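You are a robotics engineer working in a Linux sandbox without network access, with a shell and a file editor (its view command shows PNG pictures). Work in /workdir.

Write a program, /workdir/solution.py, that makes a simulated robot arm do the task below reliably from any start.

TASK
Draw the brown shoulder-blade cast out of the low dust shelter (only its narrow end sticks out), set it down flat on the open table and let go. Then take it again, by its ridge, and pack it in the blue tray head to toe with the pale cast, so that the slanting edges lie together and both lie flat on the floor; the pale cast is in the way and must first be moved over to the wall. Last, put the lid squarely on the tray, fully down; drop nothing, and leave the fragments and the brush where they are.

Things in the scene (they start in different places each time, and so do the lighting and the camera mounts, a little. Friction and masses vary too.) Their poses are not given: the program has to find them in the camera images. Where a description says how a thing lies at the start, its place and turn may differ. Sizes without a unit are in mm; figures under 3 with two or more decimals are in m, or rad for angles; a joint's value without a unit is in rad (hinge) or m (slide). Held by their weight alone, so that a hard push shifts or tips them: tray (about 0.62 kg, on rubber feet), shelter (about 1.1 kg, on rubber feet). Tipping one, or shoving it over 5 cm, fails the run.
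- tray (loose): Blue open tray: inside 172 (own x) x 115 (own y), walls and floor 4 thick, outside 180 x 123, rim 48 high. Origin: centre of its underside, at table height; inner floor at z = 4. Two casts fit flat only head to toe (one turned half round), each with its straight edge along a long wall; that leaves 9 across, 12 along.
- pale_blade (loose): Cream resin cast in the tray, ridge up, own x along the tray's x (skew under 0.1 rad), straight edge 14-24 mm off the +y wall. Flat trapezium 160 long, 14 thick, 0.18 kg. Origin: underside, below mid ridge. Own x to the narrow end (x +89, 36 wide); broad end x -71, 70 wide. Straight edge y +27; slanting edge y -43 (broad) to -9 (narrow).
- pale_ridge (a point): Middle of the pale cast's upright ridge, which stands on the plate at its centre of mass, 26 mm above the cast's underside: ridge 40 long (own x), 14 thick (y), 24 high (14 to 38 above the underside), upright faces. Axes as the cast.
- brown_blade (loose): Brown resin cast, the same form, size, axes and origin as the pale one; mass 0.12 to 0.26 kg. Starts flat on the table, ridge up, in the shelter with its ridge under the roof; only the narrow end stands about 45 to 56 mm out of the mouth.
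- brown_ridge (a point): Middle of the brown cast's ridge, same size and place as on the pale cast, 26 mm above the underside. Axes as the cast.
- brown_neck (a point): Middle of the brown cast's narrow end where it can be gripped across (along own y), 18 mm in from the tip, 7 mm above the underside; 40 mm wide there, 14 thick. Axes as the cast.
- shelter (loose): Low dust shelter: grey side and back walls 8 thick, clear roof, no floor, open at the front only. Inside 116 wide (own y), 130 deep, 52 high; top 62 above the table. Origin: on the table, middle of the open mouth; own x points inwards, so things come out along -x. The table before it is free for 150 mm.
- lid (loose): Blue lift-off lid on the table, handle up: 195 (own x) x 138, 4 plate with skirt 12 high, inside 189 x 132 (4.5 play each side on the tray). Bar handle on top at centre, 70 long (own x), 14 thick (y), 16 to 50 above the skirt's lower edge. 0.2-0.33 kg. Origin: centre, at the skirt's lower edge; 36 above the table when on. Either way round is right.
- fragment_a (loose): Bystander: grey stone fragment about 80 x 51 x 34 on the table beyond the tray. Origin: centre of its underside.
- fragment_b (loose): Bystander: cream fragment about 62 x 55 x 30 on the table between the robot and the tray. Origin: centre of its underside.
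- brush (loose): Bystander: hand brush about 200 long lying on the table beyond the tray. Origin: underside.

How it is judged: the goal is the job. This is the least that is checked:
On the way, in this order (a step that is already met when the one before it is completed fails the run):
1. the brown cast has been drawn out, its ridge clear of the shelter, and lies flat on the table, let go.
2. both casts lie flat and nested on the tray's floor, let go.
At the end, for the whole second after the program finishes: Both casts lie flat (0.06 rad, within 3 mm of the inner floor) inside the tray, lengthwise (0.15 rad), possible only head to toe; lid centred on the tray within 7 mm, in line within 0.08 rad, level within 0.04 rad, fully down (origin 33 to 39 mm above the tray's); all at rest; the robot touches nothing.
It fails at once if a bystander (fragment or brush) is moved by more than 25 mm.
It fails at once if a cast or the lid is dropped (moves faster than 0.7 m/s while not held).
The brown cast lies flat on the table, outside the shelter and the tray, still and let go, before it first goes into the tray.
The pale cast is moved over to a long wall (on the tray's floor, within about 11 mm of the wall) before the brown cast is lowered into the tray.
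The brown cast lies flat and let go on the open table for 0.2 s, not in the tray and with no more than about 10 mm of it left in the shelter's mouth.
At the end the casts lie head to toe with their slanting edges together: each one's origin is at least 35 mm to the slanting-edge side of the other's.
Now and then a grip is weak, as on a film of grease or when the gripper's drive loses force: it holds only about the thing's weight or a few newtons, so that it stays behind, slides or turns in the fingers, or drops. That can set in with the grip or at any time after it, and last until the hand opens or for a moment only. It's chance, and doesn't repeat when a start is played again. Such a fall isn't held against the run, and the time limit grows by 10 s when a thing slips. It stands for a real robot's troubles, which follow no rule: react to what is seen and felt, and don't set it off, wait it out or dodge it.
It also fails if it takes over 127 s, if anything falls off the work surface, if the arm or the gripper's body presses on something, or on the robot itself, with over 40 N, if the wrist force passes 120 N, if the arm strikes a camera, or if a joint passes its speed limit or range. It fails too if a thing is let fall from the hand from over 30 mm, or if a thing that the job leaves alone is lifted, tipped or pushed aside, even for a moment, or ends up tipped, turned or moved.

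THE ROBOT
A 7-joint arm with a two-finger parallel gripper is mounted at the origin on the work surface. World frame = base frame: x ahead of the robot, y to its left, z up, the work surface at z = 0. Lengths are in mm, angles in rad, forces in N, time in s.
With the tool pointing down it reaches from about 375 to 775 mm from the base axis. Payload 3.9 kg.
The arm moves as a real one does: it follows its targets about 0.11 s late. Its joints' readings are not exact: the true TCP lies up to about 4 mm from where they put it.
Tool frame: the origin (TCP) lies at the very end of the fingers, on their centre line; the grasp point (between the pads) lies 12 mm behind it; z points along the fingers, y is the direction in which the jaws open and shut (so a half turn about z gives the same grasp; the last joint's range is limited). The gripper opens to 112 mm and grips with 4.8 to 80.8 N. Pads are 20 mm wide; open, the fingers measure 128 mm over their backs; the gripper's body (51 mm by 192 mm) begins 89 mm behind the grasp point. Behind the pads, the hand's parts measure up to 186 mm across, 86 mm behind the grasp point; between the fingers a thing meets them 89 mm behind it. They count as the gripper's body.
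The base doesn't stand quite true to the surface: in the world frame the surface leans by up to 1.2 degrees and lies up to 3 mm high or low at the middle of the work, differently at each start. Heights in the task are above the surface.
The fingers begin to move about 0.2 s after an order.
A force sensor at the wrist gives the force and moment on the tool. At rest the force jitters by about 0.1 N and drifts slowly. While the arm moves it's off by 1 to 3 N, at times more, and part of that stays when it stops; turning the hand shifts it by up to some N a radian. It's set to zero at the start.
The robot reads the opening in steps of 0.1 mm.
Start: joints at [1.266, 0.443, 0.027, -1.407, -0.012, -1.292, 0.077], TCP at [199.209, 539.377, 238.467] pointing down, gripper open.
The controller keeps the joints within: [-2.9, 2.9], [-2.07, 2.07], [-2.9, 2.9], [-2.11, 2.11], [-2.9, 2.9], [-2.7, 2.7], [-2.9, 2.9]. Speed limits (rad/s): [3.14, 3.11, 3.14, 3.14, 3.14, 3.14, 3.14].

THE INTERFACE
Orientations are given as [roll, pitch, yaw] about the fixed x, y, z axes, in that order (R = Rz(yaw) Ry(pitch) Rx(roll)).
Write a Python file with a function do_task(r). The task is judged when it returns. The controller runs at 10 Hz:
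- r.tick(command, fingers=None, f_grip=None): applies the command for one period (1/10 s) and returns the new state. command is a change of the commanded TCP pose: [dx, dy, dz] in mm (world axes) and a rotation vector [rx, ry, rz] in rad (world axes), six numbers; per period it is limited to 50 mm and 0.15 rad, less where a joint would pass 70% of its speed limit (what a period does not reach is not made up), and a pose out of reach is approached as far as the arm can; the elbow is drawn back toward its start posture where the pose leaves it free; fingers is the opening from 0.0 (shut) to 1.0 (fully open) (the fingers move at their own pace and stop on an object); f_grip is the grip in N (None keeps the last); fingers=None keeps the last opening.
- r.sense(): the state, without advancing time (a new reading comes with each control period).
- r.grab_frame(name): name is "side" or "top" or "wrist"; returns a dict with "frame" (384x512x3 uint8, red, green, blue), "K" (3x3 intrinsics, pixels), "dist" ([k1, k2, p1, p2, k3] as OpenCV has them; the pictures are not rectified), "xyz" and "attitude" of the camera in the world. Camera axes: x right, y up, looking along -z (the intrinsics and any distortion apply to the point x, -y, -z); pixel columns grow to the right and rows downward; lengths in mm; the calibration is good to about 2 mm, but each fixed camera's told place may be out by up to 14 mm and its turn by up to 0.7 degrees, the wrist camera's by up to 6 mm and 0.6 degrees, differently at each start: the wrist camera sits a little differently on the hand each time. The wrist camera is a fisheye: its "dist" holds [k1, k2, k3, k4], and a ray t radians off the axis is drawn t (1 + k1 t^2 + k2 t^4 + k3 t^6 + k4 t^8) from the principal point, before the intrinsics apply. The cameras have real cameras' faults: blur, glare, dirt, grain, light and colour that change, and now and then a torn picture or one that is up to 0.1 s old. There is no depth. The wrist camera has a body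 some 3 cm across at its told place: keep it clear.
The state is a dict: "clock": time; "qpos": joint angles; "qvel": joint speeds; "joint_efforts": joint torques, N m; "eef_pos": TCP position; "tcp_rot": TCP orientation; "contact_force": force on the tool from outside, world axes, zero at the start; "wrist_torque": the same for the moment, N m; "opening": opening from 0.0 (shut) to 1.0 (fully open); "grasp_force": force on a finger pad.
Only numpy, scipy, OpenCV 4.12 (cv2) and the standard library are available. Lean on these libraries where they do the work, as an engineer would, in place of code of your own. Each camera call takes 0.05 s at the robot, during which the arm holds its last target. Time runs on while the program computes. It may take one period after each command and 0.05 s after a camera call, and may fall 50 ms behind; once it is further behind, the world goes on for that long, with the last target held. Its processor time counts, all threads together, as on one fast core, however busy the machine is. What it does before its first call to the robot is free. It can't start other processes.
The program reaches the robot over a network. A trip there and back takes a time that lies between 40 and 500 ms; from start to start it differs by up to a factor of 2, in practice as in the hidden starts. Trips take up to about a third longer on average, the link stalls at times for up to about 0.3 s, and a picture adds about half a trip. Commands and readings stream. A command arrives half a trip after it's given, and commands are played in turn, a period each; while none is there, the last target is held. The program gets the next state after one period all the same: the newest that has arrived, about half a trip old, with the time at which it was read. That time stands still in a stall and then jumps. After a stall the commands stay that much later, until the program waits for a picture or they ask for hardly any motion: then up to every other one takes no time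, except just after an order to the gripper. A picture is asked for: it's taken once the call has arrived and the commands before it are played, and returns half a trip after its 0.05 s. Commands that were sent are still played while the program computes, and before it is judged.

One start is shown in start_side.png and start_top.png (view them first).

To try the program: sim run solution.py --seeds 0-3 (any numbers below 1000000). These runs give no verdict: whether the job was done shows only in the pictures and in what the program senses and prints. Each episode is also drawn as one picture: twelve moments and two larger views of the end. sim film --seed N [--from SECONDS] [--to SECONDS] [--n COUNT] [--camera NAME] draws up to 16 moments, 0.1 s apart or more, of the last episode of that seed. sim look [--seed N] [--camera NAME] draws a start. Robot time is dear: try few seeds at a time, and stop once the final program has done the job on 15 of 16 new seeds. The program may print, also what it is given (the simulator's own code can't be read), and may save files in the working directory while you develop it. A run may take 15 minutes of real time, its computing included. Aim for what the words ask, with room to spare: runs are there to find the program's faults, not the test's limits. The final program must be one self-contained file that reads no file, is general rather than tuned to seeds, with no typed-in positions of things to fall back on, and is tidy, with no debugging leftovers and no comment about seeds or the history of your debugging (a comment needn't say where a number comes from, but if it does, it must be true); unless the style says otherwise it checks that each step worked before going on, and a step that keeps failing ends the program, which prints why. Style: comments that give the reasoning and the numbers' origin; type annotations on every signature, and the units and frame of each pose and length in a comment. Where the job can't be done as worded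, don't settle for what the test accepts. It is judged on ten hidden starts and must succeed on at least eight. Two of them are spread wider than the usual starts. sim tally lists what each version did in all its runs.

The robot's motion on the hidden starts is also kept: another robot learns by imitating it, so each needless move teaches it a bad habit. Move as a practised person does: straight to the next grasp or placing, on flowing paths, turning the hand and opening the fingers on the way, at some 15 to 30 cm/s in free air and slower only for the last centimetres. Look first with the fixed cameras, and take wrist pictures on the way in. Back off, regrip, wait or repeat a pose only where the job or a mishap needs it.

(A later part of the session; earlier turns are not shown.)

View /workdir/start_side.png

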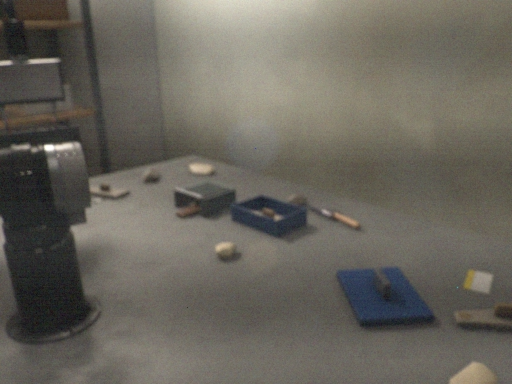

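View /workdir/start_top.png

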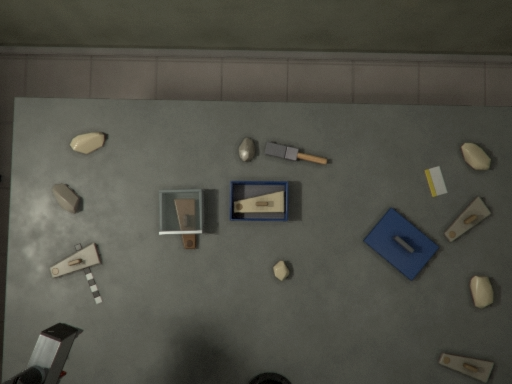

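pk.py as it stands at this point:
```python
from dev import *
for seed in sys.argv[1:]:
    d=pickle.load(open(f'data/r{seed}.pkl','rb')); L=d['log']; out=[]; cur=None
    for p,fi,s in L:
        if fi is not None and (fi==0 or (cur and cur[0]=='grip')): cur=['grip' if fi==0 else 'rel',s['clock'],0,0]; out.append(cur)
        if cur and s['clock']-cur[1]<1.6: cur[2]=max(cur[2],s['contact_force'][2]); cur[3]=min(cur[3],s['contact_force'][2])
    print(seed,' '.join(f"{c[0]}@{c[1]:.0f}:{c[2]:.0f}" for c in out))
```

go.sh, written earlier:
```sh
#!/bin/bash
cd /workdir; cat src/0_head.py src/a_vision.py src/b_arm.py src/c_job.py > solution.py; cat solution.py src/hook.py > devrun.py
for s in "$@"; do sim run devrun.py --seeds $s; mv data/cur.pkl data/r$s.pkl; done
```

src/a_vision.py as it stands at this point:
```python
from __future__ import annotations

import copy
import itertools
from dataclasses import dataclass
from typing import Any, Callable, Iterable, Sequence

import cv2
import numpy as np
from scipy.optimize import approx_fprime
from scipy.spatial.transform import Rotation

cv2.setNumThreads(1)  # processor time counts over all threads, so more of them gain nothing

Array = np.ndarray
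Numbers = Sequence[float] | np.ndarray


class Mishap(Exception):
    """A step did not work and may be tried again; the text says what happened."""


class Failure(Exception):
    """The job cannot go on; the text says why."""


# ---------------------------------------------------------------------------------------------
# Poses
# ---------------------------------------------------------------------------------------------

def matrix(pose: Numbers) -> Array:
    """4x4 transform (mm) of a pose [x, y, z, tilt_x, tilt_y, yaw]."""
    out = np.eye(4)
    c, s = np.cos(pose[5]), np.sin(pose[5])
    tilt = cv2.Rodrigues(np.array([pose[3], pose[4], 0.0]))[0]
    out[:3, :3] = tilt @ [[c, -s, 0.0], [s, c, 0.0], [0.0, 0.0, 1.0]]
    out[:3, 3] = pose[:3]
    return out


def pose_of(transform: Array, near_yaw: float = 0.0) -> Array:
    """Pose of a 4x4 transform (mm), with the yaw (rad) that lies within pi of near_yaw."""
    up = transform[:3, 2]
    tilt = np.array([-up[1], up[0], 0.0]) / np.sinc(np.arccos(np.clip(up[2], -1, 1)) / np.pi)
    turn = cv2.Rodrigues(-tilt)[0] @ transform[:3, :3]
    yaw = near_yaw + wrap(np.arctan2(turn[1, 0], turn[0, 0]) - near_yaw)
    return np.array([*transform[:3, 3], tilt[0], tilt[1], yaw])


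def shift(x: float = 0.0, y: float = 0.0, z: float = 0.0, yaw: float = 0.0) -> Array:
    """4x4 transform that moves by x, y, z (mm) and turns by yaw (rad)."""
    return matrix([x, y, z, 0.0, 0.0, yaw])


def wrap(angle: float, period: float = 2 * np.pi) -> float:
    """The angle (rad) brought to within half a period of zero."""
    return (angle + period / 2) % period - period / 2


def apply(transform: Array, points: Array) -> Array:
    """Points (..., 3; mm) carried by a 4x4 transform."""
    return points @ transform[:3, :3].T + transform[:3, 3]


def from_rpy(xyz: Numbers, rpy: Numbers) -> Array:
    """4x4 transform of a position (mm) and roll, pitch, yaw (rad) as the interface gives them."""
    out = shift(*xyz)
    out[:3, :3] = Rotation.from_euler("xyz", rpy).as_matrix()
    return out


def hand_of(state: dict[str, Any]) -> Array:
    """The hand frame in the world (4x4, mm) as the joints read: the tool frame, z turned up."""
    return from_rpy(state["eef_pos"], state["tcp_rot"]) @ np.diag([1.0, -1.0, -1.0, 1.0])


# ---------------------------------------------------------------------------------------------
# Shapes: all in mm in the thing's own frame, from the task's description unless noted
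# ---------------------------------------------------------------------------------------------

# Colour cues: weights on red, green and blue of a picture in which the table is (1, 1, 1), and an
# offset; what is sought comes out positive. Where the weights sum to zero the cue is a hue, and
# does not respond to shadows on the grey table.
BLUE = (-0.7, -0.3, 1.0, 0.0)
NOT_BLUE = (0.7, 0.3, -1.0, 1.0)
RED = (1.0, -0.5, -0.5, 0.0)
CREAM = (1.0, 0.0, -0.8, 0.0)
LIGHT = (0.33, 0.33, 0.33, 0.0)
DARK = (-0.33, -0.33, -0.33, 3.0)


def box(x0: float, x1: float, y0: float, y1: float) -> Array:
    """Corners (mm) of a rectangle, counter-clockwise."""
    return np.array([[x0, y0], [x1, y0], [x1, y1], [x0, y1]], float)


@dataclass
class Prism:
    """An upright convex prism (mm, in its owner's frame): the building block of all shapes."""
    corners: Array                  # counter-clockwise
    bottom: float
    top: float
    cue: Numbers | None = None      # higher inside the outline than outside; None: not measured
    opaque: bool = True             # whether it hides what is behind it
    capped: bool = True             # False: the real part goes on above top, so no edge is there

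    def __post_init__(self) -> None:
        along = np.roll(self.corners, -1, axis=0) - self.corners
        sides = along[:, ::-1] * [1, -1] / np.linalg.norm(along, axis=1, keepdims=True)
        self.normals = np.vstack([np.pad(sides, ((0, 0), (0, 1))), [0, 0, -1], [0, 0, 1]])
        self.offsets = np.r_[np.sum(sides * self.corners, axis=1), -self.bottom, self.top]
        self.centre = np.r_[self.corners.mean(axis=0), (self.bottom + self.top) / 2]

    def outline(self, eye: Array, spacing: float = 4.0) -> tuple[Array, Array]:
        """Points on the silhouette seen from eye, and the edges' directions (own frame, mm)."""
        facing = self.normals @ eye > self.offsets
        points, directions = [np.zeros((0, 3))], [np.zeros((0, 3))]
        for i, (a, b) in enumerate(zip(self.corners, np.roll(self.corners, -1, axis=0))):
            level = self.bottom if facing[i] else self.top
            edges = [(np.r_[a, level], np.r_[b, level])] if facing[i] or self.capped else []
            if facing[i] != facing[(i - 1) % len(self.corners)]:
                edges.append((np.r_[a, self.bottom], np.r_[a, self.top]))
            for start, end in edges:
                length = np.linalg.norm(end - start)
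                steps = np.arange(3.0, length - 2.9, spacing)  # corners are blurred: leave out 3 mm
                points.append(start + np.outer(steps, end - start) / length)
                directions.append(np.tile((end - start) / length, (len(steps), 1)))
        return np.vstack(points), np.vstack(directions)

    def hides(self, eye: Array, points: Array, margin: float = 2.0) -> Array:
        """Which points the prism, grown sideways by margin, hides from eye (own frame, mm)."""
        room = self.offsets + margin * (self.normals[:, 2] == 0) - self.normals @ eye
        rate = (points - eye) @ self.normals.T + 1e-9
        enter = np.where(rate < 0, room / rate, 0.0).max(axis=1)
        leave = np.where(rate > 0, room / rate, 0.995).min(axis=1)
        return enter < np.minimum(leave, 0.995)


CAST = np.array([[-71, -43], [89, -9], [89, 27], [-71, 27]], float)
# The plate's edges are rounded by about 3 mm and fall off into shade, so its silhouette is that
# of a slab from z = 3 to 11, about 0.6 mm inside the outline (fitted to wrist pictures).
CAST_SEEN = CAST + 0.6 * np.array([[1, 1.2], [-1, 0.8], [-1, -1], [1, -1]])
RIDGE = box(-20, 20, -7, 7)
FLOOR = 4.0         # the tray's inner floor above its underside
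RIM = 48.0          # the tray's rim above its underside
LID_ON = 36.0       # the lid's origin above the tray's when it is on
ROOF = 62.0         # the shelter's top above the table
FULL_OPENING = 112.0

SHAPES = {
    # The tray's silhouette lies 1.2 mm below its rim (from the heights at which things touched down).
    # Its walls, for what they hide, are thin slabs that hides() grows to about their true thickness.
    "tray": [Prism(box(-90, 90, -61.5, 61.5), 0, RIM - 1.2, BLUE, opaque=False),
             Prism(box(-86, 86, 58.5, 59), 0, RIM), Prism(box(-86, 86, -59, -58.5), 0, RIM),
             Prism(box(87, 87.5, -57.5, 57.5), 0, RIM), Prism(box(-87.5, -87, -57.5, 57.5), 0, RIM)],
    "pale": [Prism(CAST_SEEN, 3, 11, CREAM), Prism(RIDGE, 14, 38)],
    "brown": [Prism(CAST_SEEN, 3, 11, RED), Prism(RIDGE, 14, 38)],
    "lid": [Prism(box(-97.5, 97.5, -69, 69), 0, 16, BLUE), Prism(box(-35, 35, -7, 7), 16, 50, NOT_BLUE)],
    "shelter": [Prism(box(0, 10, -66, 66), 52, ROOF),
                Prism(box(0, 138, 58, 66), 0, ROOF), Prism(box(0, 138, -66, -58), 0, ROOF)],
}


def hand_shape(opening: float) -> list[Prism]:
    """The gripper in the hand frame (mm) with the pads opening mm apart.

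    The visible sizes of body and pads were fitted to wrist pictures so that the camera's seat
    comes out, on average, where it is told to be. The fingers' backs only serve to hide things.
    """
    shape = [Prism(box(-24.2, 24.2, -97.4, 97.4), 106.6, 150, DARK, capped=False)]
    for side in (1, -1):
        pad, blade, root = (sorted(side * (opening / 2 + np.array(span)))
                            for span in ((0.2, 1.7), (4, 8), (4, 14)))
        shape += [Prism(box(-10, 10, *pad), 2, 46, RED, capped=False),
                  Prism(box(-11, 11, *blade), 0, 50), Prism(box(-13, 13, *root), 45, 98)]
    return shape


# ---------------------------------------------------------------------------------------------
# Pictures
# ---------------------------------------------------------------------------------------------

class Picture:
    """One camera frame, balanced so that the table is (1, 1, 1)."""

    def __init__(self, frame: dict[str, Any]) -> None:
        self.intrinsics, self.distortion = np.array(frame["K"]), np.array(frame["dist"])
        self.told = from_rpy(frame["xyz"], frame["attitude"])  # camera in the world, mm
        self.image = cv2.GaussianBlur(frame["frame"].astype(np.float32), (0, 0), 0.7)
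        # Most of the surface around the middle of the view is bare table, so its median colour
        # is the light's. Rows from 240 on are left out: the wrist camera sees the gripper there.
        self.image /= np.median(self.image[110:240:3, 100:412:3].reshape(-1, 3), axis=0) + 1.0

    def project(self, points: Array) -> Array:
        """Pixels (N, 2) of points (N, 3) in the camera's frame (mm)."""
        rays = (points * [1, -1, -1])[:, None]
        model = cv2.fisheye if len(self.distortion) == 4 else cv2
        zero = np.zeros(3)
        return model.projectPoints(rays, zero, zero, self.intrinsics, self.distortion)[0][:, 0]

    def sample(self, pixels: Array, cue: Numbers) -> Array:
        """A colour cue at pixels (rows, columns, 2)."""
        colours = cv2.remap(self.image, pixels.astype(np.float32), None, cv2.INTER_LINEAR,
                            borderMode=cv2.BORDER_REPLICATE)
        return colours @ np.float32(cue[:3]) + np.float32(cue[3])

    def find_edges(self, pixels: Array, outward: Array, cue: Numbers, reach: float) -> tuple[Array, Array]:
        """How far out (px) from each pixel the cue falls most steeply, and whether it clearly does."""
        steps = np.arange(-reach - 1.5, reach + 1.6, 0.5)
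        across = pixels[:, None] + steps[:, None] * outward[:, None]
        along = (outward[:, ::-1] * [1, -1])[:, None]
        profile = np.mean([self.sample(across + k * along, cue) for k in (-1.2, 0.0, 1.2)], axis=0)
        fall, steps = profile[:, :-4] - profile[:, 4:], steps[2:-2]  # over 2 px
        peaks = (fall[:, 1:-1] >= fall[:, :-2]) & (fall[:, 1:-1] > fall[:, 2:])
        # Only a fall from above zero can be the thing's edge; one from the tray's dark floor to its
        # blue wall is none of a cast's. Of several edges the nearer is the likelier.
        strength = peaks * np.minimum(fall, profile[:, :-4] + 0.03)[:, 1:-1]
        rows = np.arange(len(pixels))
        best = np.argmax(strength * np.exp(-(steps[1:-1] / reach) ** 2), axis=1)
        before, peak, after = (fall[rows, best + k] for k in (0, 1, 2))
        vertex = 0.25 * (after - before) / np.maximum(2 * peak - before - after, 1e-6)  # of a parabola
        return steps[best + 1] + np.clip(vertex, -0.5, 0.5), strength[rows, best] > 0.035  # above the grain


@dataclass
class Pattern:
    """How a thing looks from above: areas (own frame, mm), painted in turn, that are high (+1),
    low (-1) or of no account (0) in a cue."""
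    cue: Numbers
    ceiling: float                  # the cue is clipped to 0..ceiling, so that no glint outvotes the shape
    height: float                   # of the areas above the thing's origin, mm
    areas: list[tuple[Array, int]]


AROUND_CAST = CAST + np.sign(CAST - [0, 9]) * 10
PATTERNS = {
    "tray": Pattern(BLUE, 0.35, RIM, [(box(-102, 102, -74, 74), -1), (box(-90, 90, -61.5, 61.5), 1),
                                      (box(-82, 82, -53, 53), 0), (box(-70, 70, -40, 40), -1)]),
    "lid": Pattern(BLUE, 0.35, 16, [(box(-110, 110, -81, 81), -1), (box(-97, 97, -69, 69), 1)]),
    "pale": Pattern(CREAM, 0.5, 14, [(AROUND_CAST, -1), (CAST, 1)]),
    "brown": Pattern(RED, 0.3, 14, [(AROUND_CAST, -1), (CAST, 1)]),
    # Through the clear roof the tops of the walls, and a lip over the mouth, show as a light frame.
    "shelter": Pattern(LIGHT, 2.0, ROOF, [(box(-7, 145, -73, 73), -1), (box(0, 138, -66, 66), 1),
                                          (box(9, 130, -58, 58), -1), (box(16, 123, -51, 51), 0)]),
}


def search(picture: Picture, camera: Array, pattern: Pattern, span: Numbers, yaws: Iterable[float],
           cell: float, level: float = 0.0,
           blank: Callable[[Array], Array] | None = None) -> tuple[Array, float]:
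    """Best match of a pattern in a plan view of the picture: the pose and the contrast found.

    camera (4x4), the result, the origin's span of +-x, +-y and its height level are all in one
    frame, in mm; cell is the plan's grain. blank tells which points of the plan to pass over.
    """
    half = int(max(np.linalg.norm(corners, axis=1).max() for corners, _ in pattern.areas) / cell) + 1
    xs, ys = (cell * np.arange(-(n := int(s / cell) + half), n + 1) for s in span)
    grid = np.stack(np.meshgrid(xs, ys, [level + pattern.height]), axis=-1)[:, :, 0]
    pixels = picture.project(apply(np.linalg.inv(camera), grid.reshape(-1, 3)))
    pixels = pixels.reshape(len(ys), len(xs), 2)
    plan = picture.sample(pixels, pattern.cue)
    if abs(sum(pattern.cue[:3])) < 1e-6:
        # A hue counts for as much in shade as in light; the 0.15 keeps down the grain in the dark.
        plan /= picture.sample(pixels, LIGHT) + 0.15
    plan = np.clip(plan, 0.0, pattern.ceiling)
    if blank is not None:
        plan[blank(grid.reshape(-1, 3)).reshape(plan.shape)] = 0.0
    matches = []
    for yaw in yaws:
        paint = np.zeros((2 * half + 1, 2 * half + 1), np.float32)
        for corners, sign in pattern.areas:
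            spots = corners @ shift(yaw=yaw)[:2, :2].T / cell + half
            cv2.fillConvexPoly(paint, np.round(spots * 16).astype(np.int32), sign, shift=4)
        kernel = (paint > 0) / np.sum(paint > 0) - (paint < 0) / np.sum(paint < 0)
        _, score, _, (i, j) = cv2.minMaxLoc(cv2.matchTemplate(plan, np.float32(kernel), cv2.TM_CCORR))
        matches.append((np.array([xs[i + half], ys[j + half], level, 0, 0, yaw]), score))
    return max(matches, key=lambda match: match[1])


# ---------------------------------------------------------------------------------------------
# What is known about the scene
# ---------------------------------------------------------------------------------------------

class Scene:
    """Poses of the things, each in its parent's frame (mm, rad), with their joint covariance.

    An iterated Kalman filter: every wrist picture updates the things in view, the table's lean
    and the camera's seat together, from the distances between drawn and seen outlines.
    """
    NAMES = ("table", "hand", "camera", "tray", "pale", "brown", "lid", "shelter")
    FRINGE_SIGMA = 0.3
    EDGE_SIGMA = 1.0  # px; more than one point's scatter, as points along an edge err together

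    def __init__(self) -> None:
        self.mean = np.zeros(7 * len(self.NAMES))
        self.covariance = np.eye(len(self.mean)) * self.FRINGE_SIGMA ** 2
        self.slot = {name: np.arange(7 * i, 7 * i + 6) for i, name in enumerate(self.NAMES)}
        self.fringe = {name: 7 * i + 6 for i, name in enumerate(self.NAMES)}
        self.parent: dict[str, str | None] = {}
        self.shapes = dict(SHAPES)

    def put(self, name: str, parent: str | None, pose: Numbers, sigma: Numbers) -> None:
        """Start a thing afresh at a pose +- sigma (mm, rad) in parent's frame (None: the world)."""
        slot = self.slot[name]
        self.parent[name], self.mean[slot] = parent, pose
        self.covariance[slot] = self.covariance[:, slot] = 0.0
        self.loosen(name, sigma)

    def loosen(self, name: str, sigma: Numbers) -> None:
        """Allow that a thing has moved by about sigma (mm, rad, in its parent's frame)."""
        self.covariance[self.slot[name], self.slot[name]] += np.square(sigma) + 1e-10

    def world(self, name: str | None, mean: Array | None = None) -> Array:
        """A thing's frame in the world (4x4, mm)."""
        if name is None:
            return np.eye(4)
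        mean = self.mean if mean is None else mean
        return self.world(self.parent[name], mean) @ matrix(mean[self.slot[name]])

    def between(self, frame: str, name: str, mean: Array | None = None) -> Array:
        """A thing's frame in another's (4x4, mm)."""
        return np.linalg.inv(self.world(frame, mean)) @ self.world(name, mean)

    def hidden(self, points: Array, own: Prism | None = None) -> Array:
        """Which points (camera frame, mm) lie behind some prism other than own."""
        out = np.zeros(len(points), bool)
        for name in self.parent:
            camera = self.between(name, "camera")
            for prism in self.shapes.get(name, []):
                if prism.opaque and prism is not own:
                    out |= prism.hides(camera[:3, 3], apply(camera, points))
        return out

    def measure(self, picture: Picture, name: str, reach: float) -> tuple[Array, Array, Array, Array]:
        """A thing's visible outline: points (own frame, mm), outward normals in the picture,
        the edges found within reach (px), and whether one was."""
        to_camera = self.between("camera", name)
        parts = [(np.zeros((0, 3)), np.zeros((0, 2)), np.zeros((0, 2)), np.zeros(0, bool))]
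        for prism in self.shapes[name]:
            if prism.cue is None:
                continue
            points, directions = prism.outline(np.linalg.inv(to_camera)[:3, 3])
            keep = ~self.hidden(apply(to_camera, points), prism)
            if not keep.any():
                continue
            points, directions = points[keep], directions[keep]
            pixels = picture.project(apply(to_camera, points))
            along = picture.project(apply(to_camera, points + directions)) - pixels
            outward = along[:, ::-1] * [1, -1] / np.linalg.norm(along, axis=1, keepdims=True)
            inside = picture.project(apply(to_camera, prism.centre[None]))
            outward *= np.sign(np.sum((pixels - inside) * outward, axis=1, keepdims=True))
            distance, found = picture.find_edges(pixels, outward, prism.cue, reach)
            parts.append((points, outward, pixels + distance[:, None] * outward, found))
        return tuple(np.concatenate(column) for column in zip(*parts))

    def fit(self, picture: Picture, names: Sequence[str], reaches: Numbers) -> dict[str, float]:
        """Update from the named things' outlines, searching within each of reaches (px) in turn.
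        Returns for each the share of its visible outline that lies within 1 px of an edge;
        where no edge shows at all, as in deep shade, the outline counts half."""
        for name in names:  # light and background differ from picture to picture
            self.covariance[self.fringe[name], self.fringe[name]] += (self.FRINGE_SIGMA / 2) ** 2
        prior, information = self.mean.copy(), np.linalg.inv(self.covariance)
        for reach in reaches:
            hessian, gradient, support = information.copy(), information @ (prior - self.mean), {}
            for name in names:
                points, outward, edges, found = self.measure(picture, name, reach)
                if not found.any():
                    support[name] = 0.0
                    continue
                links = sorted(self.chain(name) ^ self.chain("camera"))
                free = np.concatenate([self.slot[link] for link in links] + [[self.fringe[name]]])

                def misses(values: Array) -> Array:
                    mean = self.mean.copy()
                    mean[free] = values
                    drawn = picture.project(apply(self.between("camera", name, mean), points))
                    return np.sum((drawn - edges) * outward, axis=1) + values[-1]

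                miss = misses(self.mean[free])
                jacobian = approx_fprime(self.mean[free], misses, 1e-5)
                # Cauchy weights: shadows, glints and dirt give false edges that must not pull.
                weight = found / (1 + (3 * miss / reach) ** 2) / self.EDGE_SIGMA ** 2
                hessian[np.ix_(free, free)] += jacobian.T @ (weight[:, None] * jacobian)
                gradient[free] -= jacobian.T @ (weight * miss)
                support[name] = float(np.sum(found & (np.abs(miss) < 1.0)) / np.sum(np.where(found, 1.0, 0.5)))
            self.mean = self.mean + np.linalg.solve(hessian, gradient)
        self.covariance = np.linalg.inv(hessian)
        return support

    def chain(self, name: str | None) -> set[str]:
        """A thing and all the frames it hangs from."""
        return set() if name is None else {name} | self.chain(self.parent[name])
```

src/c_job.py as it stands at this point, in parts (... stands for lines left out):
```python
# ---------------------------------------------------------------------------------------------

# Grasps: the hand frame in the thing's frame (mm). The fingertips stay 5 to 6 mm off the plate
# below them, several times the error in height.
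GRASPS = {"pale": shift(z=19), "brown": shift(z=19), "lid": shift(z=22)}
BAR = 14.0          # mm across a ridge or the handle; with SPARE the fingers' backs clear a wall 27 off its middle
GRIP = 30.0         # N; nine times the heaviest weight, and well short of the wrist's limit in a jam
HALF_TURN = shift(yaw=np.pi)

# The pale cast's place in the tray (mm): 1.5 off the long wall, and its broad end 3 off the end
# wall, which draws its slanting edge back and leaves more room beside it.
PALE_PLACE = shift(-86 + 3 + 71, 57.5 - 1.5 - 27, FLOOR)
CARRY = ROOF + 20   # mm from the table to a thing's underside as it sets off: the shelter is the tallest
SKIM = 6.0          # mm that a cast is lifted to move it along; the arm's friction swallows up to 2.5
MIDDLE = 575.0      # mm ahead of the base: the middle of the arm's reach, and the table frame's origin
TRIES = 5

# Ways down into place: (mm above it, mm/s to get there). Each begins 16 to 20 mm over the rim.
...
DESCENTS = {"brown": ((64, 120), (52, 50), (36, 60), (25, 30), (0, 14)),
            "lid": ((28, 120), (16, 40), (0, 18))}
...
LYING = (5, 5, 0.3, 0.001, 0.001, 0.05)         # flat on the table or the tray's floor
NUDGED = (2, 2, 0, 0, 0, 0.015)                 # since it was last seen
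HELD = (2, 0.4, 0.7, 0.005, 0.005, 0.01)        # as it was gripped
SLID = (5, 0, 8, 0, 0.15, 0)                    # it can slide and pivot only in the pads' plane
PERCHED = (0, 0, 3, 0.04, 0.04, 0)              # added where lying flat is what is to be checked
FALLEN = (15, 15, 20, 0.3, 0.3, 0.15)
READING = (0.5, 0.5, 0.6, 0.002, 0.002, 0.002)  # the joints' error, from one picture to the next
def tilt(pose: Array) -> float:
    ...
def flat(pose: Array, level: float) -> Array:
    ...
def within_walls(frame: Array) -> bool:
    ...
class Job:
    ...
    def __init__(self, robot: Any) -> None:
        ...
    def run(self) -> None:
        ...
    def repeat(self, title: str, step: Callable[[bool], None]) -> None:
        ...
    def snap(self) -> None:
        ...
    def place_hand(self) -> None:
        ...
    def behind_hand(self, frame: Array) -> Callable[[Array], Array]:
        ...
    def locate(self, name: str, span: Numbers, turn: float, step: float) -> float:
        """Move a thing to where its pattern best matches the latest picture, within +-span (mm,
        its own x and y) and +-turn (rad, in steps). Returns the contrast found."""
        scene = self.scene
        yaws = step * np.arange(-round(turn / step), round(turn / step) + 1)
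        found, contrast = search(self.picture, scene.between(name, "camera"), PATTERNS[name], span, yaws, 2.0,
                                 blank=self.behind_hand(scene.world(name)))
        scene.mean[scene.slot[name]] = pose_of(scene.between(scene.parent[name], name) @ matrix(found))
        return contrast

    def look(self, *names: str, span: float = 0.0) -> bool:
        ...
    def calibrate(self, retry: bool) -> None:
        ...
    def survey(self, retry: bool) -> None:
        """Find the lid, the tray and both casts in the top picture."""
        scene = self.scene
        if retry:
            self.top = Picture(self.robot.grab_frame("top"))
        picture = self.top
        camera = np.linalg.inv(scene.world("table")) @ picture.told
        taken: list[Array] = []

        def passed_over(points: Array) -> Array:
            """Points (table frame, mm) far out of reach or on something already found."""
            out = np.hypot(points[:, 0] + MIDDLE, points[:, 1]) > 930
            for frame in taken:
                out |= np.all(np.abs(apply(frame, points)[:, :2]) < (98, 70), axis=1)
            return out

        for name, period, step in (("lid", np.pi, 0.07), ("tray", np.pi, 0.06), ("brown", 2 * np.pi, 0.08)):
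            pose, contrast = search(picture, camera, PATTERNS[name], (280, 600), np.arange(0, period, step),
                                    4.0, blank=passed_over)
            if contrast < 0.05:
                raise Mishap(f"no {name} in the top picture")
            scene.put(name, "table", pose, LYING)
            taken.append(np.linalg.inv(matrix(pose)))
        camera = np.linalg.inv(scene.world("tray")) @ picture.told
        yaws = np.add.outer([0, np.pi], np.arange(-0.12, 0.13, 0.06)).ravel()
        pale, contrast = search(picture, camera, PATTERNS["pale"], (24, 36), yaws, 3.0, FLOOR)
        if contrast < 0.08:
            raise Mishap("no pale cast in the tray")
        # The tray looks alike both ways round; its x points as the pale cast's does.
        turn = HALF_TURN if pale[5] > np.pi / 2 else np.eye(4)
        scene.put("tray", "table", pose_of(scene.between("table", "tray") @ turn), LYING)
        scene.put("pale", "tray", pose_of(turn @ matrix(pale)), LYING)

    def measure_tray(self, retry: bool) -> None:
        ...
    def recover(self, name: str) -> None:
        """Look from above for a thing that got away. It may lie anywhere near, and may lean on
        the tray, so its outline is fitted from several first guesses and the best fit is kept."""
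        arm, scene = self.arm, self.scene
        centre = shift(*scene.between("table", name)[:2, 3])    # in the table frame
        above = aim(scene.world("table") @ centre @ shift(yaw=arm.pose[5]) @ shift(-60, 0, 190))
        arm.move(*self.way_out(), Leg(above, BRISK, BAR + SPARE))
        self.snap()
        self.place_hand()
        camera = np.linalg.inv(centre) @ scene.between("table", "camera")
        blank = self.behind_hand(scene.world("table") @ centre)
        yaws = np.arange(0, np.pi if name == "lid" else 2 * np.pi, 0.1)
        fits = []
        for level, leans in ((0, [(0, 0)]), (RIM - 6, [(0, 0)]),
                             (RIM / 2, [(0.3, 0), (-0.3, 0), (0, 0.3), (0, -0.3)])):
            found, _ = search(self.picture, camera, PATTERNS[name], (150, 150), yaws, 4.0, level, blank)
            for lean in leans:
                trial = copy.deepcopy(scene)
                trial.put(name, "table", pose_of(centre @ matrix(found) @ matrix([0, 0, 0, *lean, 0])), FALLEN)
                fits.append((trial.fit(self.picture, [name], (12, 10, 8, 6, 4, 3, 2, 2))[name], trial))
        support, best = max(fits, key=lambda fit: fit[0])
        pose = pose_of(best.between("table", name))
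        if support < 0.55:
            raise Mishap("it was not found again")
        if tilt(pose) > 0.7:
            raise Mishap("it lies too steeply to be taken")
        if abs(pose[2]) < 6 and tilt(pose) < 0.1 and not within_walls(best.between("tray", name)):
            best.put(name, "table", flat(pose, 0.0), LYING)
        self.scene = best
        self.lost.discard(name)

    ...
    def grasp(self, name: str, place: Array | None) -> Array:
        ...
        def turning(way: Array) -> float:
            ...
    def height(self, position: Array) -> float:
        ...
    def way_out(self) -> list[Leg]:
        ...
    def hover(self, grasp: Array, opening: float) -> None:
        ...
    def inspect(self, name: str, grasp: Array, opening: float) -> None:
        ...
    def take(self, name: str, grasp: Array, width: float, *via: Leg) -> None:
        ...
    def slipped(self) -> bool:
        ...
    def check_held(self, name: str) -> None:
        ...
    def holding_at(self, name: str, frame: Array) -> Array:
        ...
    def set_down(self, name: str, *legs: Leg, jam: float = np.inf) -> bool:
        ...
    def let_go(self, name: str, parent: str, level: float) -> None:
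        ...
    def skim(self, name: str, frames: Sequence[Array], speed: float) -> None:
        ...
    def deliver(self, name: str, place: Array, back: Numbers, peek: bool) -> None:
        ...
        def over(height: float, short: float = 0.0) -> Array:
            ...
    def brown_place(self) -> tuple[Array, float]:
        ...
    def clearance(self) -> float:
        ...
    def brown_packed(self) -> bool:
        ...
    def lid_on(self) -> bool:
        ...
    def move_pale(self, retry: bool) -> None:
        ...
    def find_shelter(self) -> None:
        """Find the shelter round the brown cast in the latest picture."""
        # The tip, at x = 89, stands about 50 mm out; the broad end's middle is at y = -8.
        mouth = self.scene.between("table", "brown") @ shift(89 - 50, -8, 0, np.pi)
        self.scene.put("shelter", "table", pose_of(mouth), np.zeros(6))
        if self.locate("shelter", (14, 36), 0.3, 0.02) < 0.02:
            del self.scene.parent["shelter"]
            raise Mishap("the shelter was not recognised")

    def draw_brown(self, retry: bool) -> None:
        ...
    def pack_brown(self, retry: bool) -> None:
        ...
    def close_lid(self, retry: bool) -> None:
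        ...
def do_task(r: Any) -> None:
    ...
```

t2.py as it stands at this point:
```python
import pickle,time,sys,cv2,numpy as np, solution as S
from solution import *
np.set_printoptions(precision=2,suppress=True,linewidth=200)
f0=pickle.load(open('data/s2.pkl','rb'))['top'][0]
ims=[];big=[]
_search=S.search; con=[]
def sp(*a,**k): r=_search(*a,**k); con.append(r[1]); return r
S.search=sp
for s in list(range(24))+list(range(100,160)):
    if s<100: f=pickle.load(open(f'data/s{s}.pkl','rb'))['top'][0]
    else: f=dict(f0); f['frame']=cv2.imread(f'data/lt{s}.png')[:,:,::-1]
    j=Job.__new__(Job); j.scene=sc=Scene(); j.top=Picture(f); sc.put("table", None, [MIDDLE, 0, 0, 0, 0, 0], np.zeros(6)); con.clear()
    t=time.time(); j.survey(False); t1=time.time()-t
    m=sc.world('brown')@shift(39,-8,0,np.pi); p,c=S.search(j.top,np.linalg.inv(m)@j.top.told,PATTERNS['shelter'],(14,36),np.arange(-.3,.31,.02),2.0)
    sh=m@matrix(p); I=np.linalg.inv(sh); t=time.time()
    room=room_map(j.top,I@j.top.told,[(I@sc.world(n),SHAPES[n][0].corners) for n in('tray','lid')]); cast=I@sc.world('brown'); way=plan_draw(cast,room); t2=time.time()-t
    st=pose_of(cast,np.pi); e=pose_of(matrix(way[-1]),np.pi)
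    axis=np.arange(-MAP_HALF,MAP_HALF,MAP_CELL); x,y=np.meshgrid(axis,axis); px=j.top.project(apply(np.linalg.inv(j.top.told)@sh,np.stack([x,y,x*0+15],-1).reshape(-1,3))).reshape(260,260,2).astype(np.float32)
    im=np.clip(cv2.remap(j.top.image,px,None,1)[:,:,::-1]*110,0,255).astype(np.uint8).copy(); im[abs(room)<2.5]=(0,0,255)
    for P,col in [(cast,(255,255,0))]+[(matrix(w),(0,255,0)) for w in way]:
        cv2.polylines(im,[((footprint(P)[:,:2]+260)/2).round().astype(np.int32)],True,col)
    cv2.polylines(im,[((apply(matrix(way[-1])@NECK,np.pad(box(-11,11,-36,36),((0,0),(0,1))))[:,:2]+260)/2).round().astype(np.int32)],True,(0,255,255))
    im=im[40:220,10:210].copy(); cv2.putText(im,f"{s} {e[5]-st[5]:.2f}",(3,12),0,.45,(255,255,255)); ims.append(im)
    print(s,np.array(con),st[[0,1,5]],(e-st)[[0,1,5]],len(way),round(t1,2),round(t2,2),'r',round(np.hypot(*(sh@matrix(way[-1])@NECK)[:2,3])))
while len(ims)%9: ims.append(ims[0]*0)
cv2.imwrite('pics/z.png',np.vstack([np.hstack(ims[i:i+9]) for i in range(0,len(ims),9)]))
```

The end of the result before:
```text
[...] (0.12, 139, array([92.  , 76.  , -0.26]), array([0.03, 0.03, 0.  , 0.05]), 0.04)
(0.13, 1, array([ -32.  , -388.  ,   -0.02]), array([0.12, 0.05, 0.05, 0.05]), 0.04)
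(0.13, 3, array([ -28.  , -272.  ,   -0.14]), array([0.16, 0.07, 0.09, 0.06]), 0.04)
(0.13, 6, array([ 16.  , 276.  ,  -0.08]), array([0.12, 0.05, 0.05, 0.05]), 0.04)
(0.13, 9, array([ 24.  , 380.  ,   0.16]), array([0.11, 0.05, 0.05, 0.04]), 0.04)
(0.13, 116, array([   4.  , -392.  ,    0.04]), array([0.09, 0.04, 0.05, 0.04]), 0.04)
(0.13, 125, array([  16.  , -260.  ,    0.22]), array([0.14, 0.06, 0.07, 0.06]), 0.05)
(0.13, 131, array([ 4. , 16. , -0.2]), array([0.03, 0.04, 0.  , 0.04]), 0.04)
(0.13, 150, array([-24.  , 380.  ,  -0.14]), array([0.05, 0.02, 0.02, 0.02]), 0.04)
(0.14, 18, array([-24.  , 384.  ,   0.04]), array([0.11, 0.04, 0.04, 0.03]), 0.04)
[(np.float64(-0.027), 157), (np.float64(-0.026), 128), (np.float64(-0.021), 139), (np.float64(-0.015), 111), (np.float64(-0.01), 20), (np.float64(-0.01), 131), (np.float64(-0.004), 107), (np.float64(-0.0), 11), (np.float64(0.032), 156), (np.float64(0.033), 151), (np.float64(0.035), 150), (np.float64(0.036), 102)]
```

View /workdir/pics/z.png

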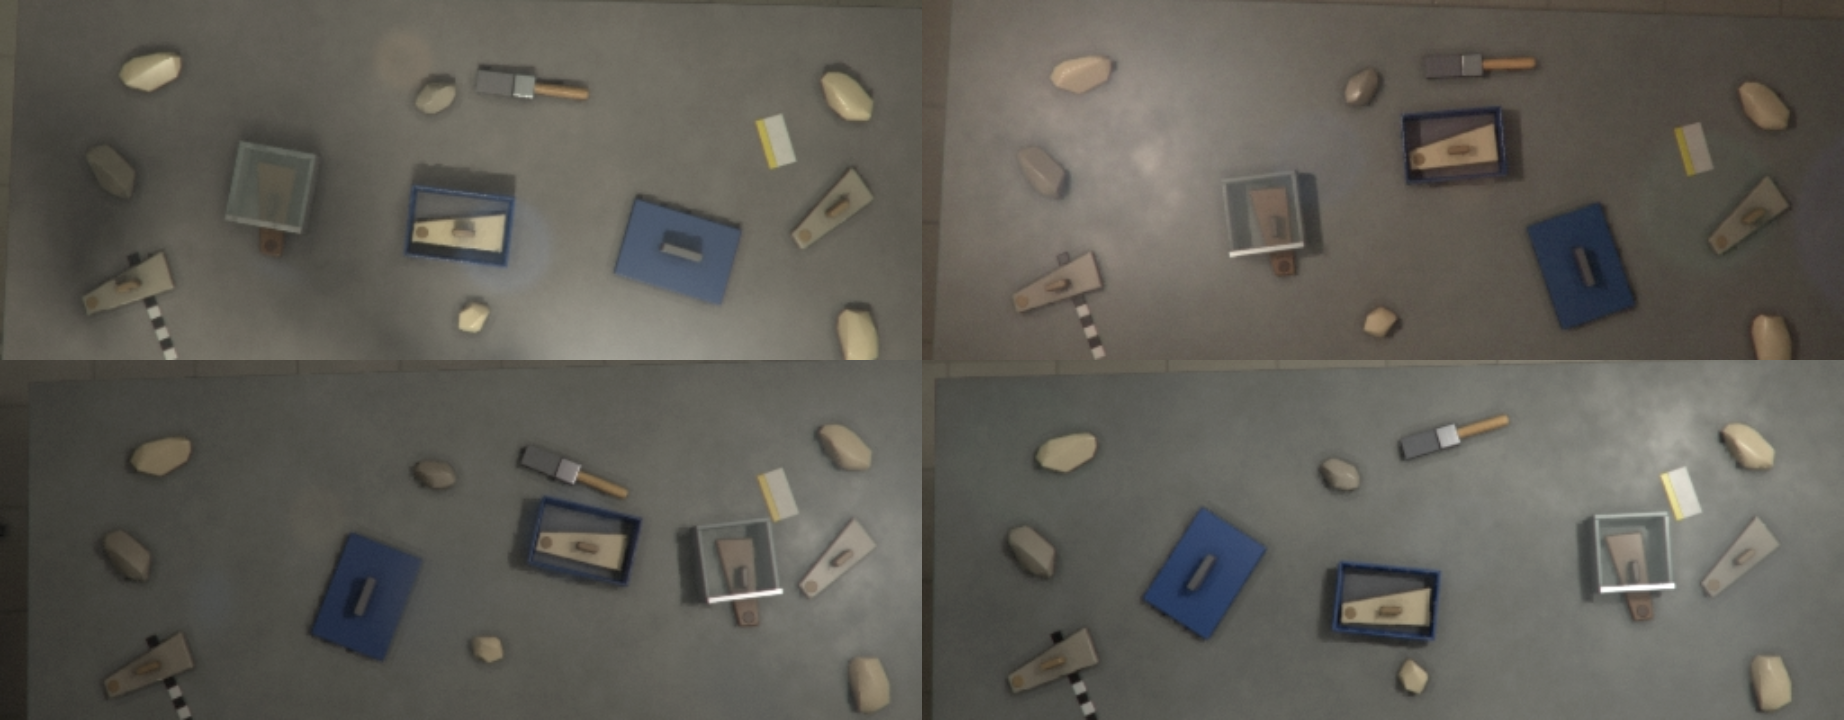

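```bash
cd /workdir; python3 - <<'E'
s=open('src/a_vision.py').read()
a=s.index("def search("); b=s.index("# -------",a)
s=s[:a]+'''def search(picture: Picture, camera: Array, pattern: Pattern, span: Numbers, yaws: Numbers, cell: float,
           level: float = 0.0, blank: Callable[[Array], Array] | None = None) -> Iterator[tuple[Array, float]]:
    """Matches of a pattern in a plan view of the picture, best first: the pose and the contrast.

    camera (4x4), the poses, their span of +-x, +-y and their height level are all in one frame,
    in mm; cell is the plan's grain. blank tells which points of the plan to pass over.
    """
    half = int(max(np.linalg.norm(corners, axis=1).max() for corners, _ in pattern.areas) / cell) + 1
    xs, ys = (cell * np.arange(-count, count + 1) for count in np.int32(np.divide(span, cell)) + half)
    grid = np.stack(np.meshgrid(xs, ys, [level + pattern.height]), axis=-1).reshape(-1, 3)
    pixels = picture.project(apply(np.linalg.inv(camera), grid)).reshape(len(ys), len(xs), 2)
    plan = picture.sample(pixels, pattern.cue)
    if abs(sum(pattern.cue[:3])) < 1e-6:
        # A hue counts for as much in shade as in light; the 0.15 keeps down the grain in the dark.
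        plan /= picture.sample(pixels, LIGHT) + 0.15
    plan = np.clip(plan, -0.05, pattern.ceiling)    # glare can tint the table to a little below zero
    if blank is not None:
        plan[blank(grid).reshape(plan.shape)] = 0.0
    scores = []
    for yaw in yaws:
        paint = np.zeros((2 * half + 1, 2 * half + 1), np.float32)
        for corners, sign in pattern.areas:
            spots = corners @ shift(yaw=yaw)[:2, :2].T / cell + half
            cv2.fillConvexPoly(paint, np.round(spots * 16).astype(np.int32), sign, shift=4)
        kernel = (paint > 0) / np.sum(paint > 0) - (paint < 0) / np.sum(paint < 0)
        scores.append(cv2.matchTemplate(plan, np.float32(kernel), cv2.TM_CCORR))
    scores = np.array(scores)
    best = scores.max(axis=0)
    while True:
        _, contrast, _, (i, j) = cv2.minMaxLoc(best)
        yield np.array([xs[i + half], ys[j + half], level, 0, 0, yaws[scores[:, j, i].argmax()]]), contrast
        cv2.circle(best, (i, j), int(70 / cell), -1.0, cv2.FILLED)  # the next is to be another thing


'''+s[b:]
s=s.replace("Iterable, Sequence","Iterator, Sequence").replace("the cue is clipped to 0..ceiling, so that","the cue is cut off here, so that")
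open('src/a_vision.py','w').write(s)
s=open('src/c_job.py').read()
s=s.replace('''found, contrast = search(self.picture, scene.between(name, "camera"), PATTERNS[name], span, yaws, 2.0,
                                 blank=self.behind_hand(scene.world(name)))''','''found, contrast = next(search(self.picture, scene.between(name, "camera"), PATTERNS[name], span, yaws,
                                      2.0, blank=self.behind_hand(scene.world(name))))''')
s=s.replace("found, _ = search(self.picture, camera, PATTERNS[name], (150, 150), yaws, 4.0, level, blank)","found, _ = next(search(self.picture, camera, PATTERNS[name], (150, 150), yaws, 4.0, level, blank))")
a=s.index('        for name, period, step in (("lid"'); b=s.index('        camera = np.linalg.inv(scene.world("tray"))')
s=s[:a]+'''        def matches(name: str, period: float) -> Iterator[tuple[Array, float]]:
            """Places on the table (mm) that look like a thing which repeats every period (rad)."""
            return search(picture, camera, PATTERNS[name], (280, 600), np.arange(0, period, 0.07), 4.0,
                          blank=passed_over)

        def sheltered(match: tuple[Array, float]) -> float:
            """A cast's contrast times that of a shelter round it."""
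            view = np.linalg.inv(matrix(match[0]) @ MOUTH) @ camera
            frame = next(search(picture, view, PATTERNS["shelter"], (18, 30), np.linspace(-0.2, 0.2, 9), 3.0))
            return match[1] * frame[1]

        for name in ("lid", "tray"):
            pose, contrast = next(matches(name, np.pi))
            if contrast < 0.06:
                raise Mishap(f"no {name} in the top picture")
            scene.put(name, "table", pose, LYING)
            taken.append(np.linalg.inv(matrix(pose)))
        # Under glare on the roof, the brush's handle or a spare cast can look browner than the brown one.
        pose, contrast = max(itertools.islice(matches("brown", 2 * np.pi), 8), key=sheltered)
        if contrast < 0.025:
            raise Mishap("no brown cast in the top picture")
        scene.put("brown", "table", pose, LYING)
'''+s[b:]
s=s.replace('''pale, contrast = search(picture, camera, PATTERNS["pale"], (24, 36), yaws, 3.0, FLOOR)''','''pale, contrast = next(search(picture, camera, PATTERNS["pale"], (24, 36), yaws, 3.0, FLOOR))''')
s=s.replace('''        # The tip, at x = 89, stands about 50 mm out; the broad end's middle is at y = -8.
        mouth = self.scene.between("table", "brown") @ shift(89 - 50, -8, 0, np.pi)
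        self.scene.put("shelter", "table", pose_of(mouth), np.zeros(6))''','''        self.scene.put("shelter", "table", pose_of(self.scene.between("table", "brown") @ MOUTH), np.zeros(6))''')
s=s.replace('''HALF_TURN = shift(yaw=np.pi)
''','''HALF_TURN = shift(yaw=np.pi)
# Roughly where the shelter's frame is in the brown cast's (mm): the tip, at x = 89, stands about 50
# out, and the broad end's middle is at y = -8.
MOUTH = shift(89 - 50, -8, 0, np.pi)
''')
open('src/c_job.py','w').write(s)
s=open('t2.py').read()
s=s.replace("def sp(*a,**k): r=_search(*a,**k); con.append(r[1]); return r","def sp(*a,**k):\n    for r in _search(*a,**k): con.append(r[1]); yield r").replace("p,c=S.search(j.top","p,c=next(S.search(j.top").replace("np.arange(-.3,.31,.02),2.0)","np.arange(-.3,.31,.02),2.0))")
s=s.replace("print(s,np.array(con),","pr=np.sort(np.array(con[2:18:2])*con[3:18:2])[::-1]; print(round(pr[0]/pr[1],1),int(np.argmax(np.array(con[2:18:2])*con[3:18:2])),s,np.array(con[:2]+con[-2:]),")
open('t2.py','w').write(s)
E
./go.sh; python3 t2.py | sort -n | head -14;  python3 t2.py | awk '$2>0'
```

```text
1.9 0 134 [0.28 0.27 0.35 0.22] [ 41.   -10.     3.14] [-116.    0.    0.] 1 0.29 0.06 r 495
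2.0 0 114 [0.25 0.33 0.36 0.26] [33.03 -1.34  3.16] [-108.56    0.      0.  ] 1 0.29 0.06 r 423
2.1 0 101 [0.27 0.3  0.39 0.36] [39.   -6.    3.14] [-114.    0.    0.] 1 0.29 0.06 r 623
2.1 0 138 [0.3  0.3  0.39 0.19] [40.73 -7.63  3.1 ] [-117.39    0.      0.  ] 1 0.27 0.06 r 550
2.1 0 142 [0.24 0.3  0.36 0.31] [ 32.18 -13.47   3.22] [-109.11    0.      0.  ] 1 0.29 0.06 r 561
2.1 0 152 [0.29 0.18 0.22 0.21] [ 38.21 -10.24   3.24] [-115.55    0.      0.  ] 1 0.28 0.06 r 518
2.1 0 156 [0.27 0.25 0.36 0.3 ] [ 34.22 -14.08   3.08] [-111.67    0.      0.  ] 1 0.27 0.06 r 634
2.1 0 17 [0.28 0.26 0.38 0.28] [ 39.   -14.     3.14] [-114.    0.    0.] 1 0.28 0.06 r 481
2.1 0 19 [0.2  0.29 0.37 0.21] [37.01 -1.7   3.04] [-117.64    8.52   -0.05] 1 0.29 0.06 r 508
2.2 0 116 [0.25 0.23 0.32 0.16] [41.   -6.    3.14] [-116.    0.    0.] 1 0.28 0.06 r 602
2.2 0 117 [0.27 0.31 0.39 0.23] [31.   -8.    3.14] [-106.    0.    0.] 1 0.29 0.06 r 493
2.2 0 118 [0.28 0.21 0.33 0.22] [37.68 -7.01  3.22] [-114.61    0.      0.  ] 1 0.29 0.06 r 487
2.2 0 121 [0.28 0.31 0.41 0.2 ] [31.11 -5.38  3.16] [-106.64    0.      0.  ] 1 0.28 0.06 r 527
2.2 0 124 [0.24 0.3  0.37 0.21] [ 40.4  -12.03   3.24] [-117.74    0.      0.  ] 1 0.29 0.06 r 545
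```

```bash
cd /workdir; ./go.sh 2 | cut -c1-170; echo '{"v":1}' > fault.json; ./go.sh 150 156 | cut -c1-170; python3 pk.py 2 150 156
```

```text
seed 2: ran (59.1 s, 1.23 s of it while the program computed)
  peaks (forces smoothed over 0.04 s; joint_speed as a share of its limit): {'wrist_N': 27.01, 'joint_speed': 0.32}
  printed:
      0.8 s  calibrating the wrist camera: done
      0.8 s  finding the things: done
      5.1 s  measuring the tray: done
    FAULT at [ 474.003 -118.425   21.965    0.006   -0.002    1.385]
       set_down True read-target [0.258 0.087 0.533] cmd -1.4 F [-1.9 -1.6 -1.8 -2.  -1.6  5.7] gap 13.8 grip 30.0
     10.4 s  moving the pale cast to the wall: done
       set_down True read-target [-0.771  0.289 -1.195] cmd -2.4 F [-1.2 -1.  -1.  -1.1 -1.   3.1] gap 39.5 grip 29.8
     19.7 s  drawing the brown cast out: done
    FAULT at [ 527.778 -255.334   14.697    0.013    0.004    0.292]
     23.4 s  packing the brown cast: it slipped out of the fingers
       set_down True read-target [-0.674  0.073 -0.009] cmd -1.4 F [-2.1 -2.2 -2.3 -2.2 -1.2  1.6] gap 13.8 grip 30.0
     35.0 s  packing the brown cast: done
    FAULT at [499.567  -8.847 100.913   0.013   0.007   1.63 ]
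     44.2 s  putting the lid on: it slipped out of the fingers
       set_down True read-target [ 0.265 -0.101 -0.06 ] cmd -1.6 F [-2.7 -2.3 -2.  -1.3 -0.6  0.4] gap 13.8 grip 30.0
     56.7 s  putting the lid on: done
seed 2 drawn, picture: /workdir/pics/film_39_2.png
1 run
seed 150: ran (42.33 s, 0.63 s of it while the program computed)
  peaks (forces smoothed over 0.04 s; joint_speed as a share of its limit): {'wrist_N': 24.72, 'joint_speed': 0.49}
  printed:
       fit hand:0.94 [ 72.798  13.06  194.258  -0.002   0.24   -1.574] tbl [0. 0. 0.]
      0.6 s  calibrating the wrist camera: done
      0.6 s  finding the things: done
       fit tray:1.00 [-41.613  46.248   0.047  -0.      0.      1.465] pale:0.95 [-8.854 10.079  4.033  0.     0.    -0.004] tbl [ 2.099 -0.005  0.007]
      4.2 s  measuring the tray: done
       set_down True read-target [ 0.206  1.07  -0.025] cmd -1.6 F [-1.8 -1.9 -1.5 -1.6 -1.4  2.9] gap 13.8 grip 30.0
       fit pale:0.96 [-10.296  27.506   3.96    0.      0.      0.01 ] tray:1.00 [-41.452  45.373   0.043  -0.      0.      1.467] tbl [ 1.898 -0.007  0.006]
      9.6 s  moving the pale cast to the wall: done
       fit brown:0.96 [-11.483 371.866  -0.037  -0.      0.      2.993] tbl [ 1.39  -0.016  0.007]
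       set_down True read-target [ 0.214  0.429 -0.523] cmd -2.0 F [-1.1 -1.2 -1.2 -1.1 -1.1  2.4] gap 39.8 grip 29.9
       fit brown:1.00 [-122.851  389.712   -0.049    0.       0.       3.003] tbl [ 1.246 -0.019  0.008]
     18.5 s  drawing the brown cast out: done
       fit tray:1.00 [-42.35   45.031   0.08   -0.      0.      1.465] brown:0.97 [  0.409  -0.13  -19.757   0.     -0.     -3.14 ] tbl [ 1.213 -0.019  0.008]
       set_down True read-target [-0.023  0.261  0.757] cmd -0.4 F [-2.4 -2.6 -2.4 -2.4 -2.1  1.5] gap 13.8 grip 30.0
       fit brown:0.93 [  8.272 -26.825   2.897   0.      0.006  -3.141] tray:1.00 [-41.777  45.027   0.075  -0.      0.      1.465] tbl [ 1.101 -0.019  0.008]
     28.3 s  packing the brown cast: done
       fit lid:0.99 [ -77.205 -338.888   -0.01     0.       0.       1.297] tbl [ 0.475 -0.016  0.007]
       fit lid:0.89 [ -1.252  -0.304 -22.329   0.     -0.001   0.   ] tbl [ 0.47  -0.016  0.008]
       set_down True read-target [0.014 0.262 0.333] cmd -1.4 F [-3.1 -2.8 -3.2 -2.8 -2.   1.4] gap 13.8 grip 30.0
       fit lid:0.94 [ 0.225  0.057 36.48   0.001  0.001  0.002] tbl [ 0.54  -0.017  0.008]
     40.0 s  putting the lid on: done
seed 150 drawn, picture: /workdir/pics/film_40_150.png
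1 run
seed 156: ran (45.6 s, 0.78 s of it while the program computed)
  peaks (forces smoothed over 0.04 s; joint_speed as a share of its limit): {'wrist_N': 44.13, 'joint_speed': 0.22}
  printed:
       fit hand:0.91 [ 75.542  13.858 192.963  -0.      0.242  -1.57 ] tbl [0. 0. 0.]
      0.9 s  calibrating the wrist camera: done
      0.9 s  finding the things: done
       fit tray:1.00 [  46.09  -157.207    0.032   -0.       0.       1.308] pale:1.00 [-7.669  9.487  3.98  -0.    -0.    -0.015] tbl [ 1.43  -0.009 -0.001]
      5.6 s  measuring the tray: done
       set_down True read-target [ 0.218 -0.009 -0.03 ] cmd -2.0 F [-1.5 -1.6 -1.6 -1.5 -1.5  2.1] gap 13.8 grip 30.0
       fit pale:0.98 [-12.218  28.191   3.984   0.      0.      0.002] tray:1.00 [  46.143 -158.318    0.029   -0.       0.       1.307] tbl [ 1.284 -0.009 -0.001]
     11.4 s  moving the pale cast to the wall: done
       fit brown:0.97 [ -23.935 -439.47    -0.001    0.       0.      -3.128] tbl [ 1.372 -0.009  0.002]
       set_down True read-target [ 0.182 -0.196 -0.527] cmd -2.2 F [-0.9 -0.7 -0.7 -0.8 -0.8  3.6] gap 40.0 grip 29.9
       fit brown:0.96 [-136.741 -448.893   -0.014   -0.       0.       3.144] tbl [ 1.348 -0.008  0.001]
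     20.4 s  drawing the brown cast out: done
       fit tray:1.00 [  45.295 -157.68     0.037   -0.       0.       1.307] brown:0.94 [ -2.375  -0.069 -19.608   0.      0.     -3.143] tbl [ 1.304 -0.008  0.   ]
       set_down True read-target [-0.317 -0.004 -0.102] cmd -1.6 F [-1.8 -1.8 -1.1 -0.9  0.4  1.5] gap 13.8 grip 30.0
       fit brown:0.99 [  8.586 -26.982   4.884  -0.001   0.009  -3.14 ] tray:1.00 [  45.786 -157.782    0.043   -0.       0.       1.309] tbl [ 1.339 -0.008 -0.   ]
     31.3 s  packing the brown cast: done
       fit lid:0.94 [-42.862 231.801  -0.017  -0.      0.      2.741] tbl [ 0.692 -0.01   0.002]
       fit lid:0.93 [ -1.71    0.105 -21.811  -0.002  -0.001  -0.001] tbl [ 0.758 -0.01   0.002]
       set_down True read-target [ 0.197 -0.165  1.342] cmd -0.6 F [-2.4 -1.9 -2.3 -2.1 -1.4 12.6] gap 13.8 grip 30.0
       fit lid:0.89 [-0.153 -1.213 37.628 -0.008  0.005  0.   ] tbl [ 0.925 -0.009  0.002]
     43.1 s  putting the lid on: done
seed 156 drawn, picture: /workdir/pics/film_41_156.png
1 run
2 grip@7:5 rel@8:14 grip@8:27 rel@10:16 grip@15:1 rel@19:10 grip@22:0 rel@22:1 grip@22:7 rel@24:2 grip@26:3 rel@34:14 grip@40:0 rel@42:0 grip@42:0 rel@45:1 grip@50:0 rel@56:11
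150 grip@6:24 rel@9:6 grip@14:13 rel@18:15 grip@20:18 rel@28:8 grip@33:14 rel@39:13
156 grip@7:23 rel@10:13 grip@16:9 rel@20:16 grip@22:23 rel@30:8 grip@36:0 rel@42:45
```

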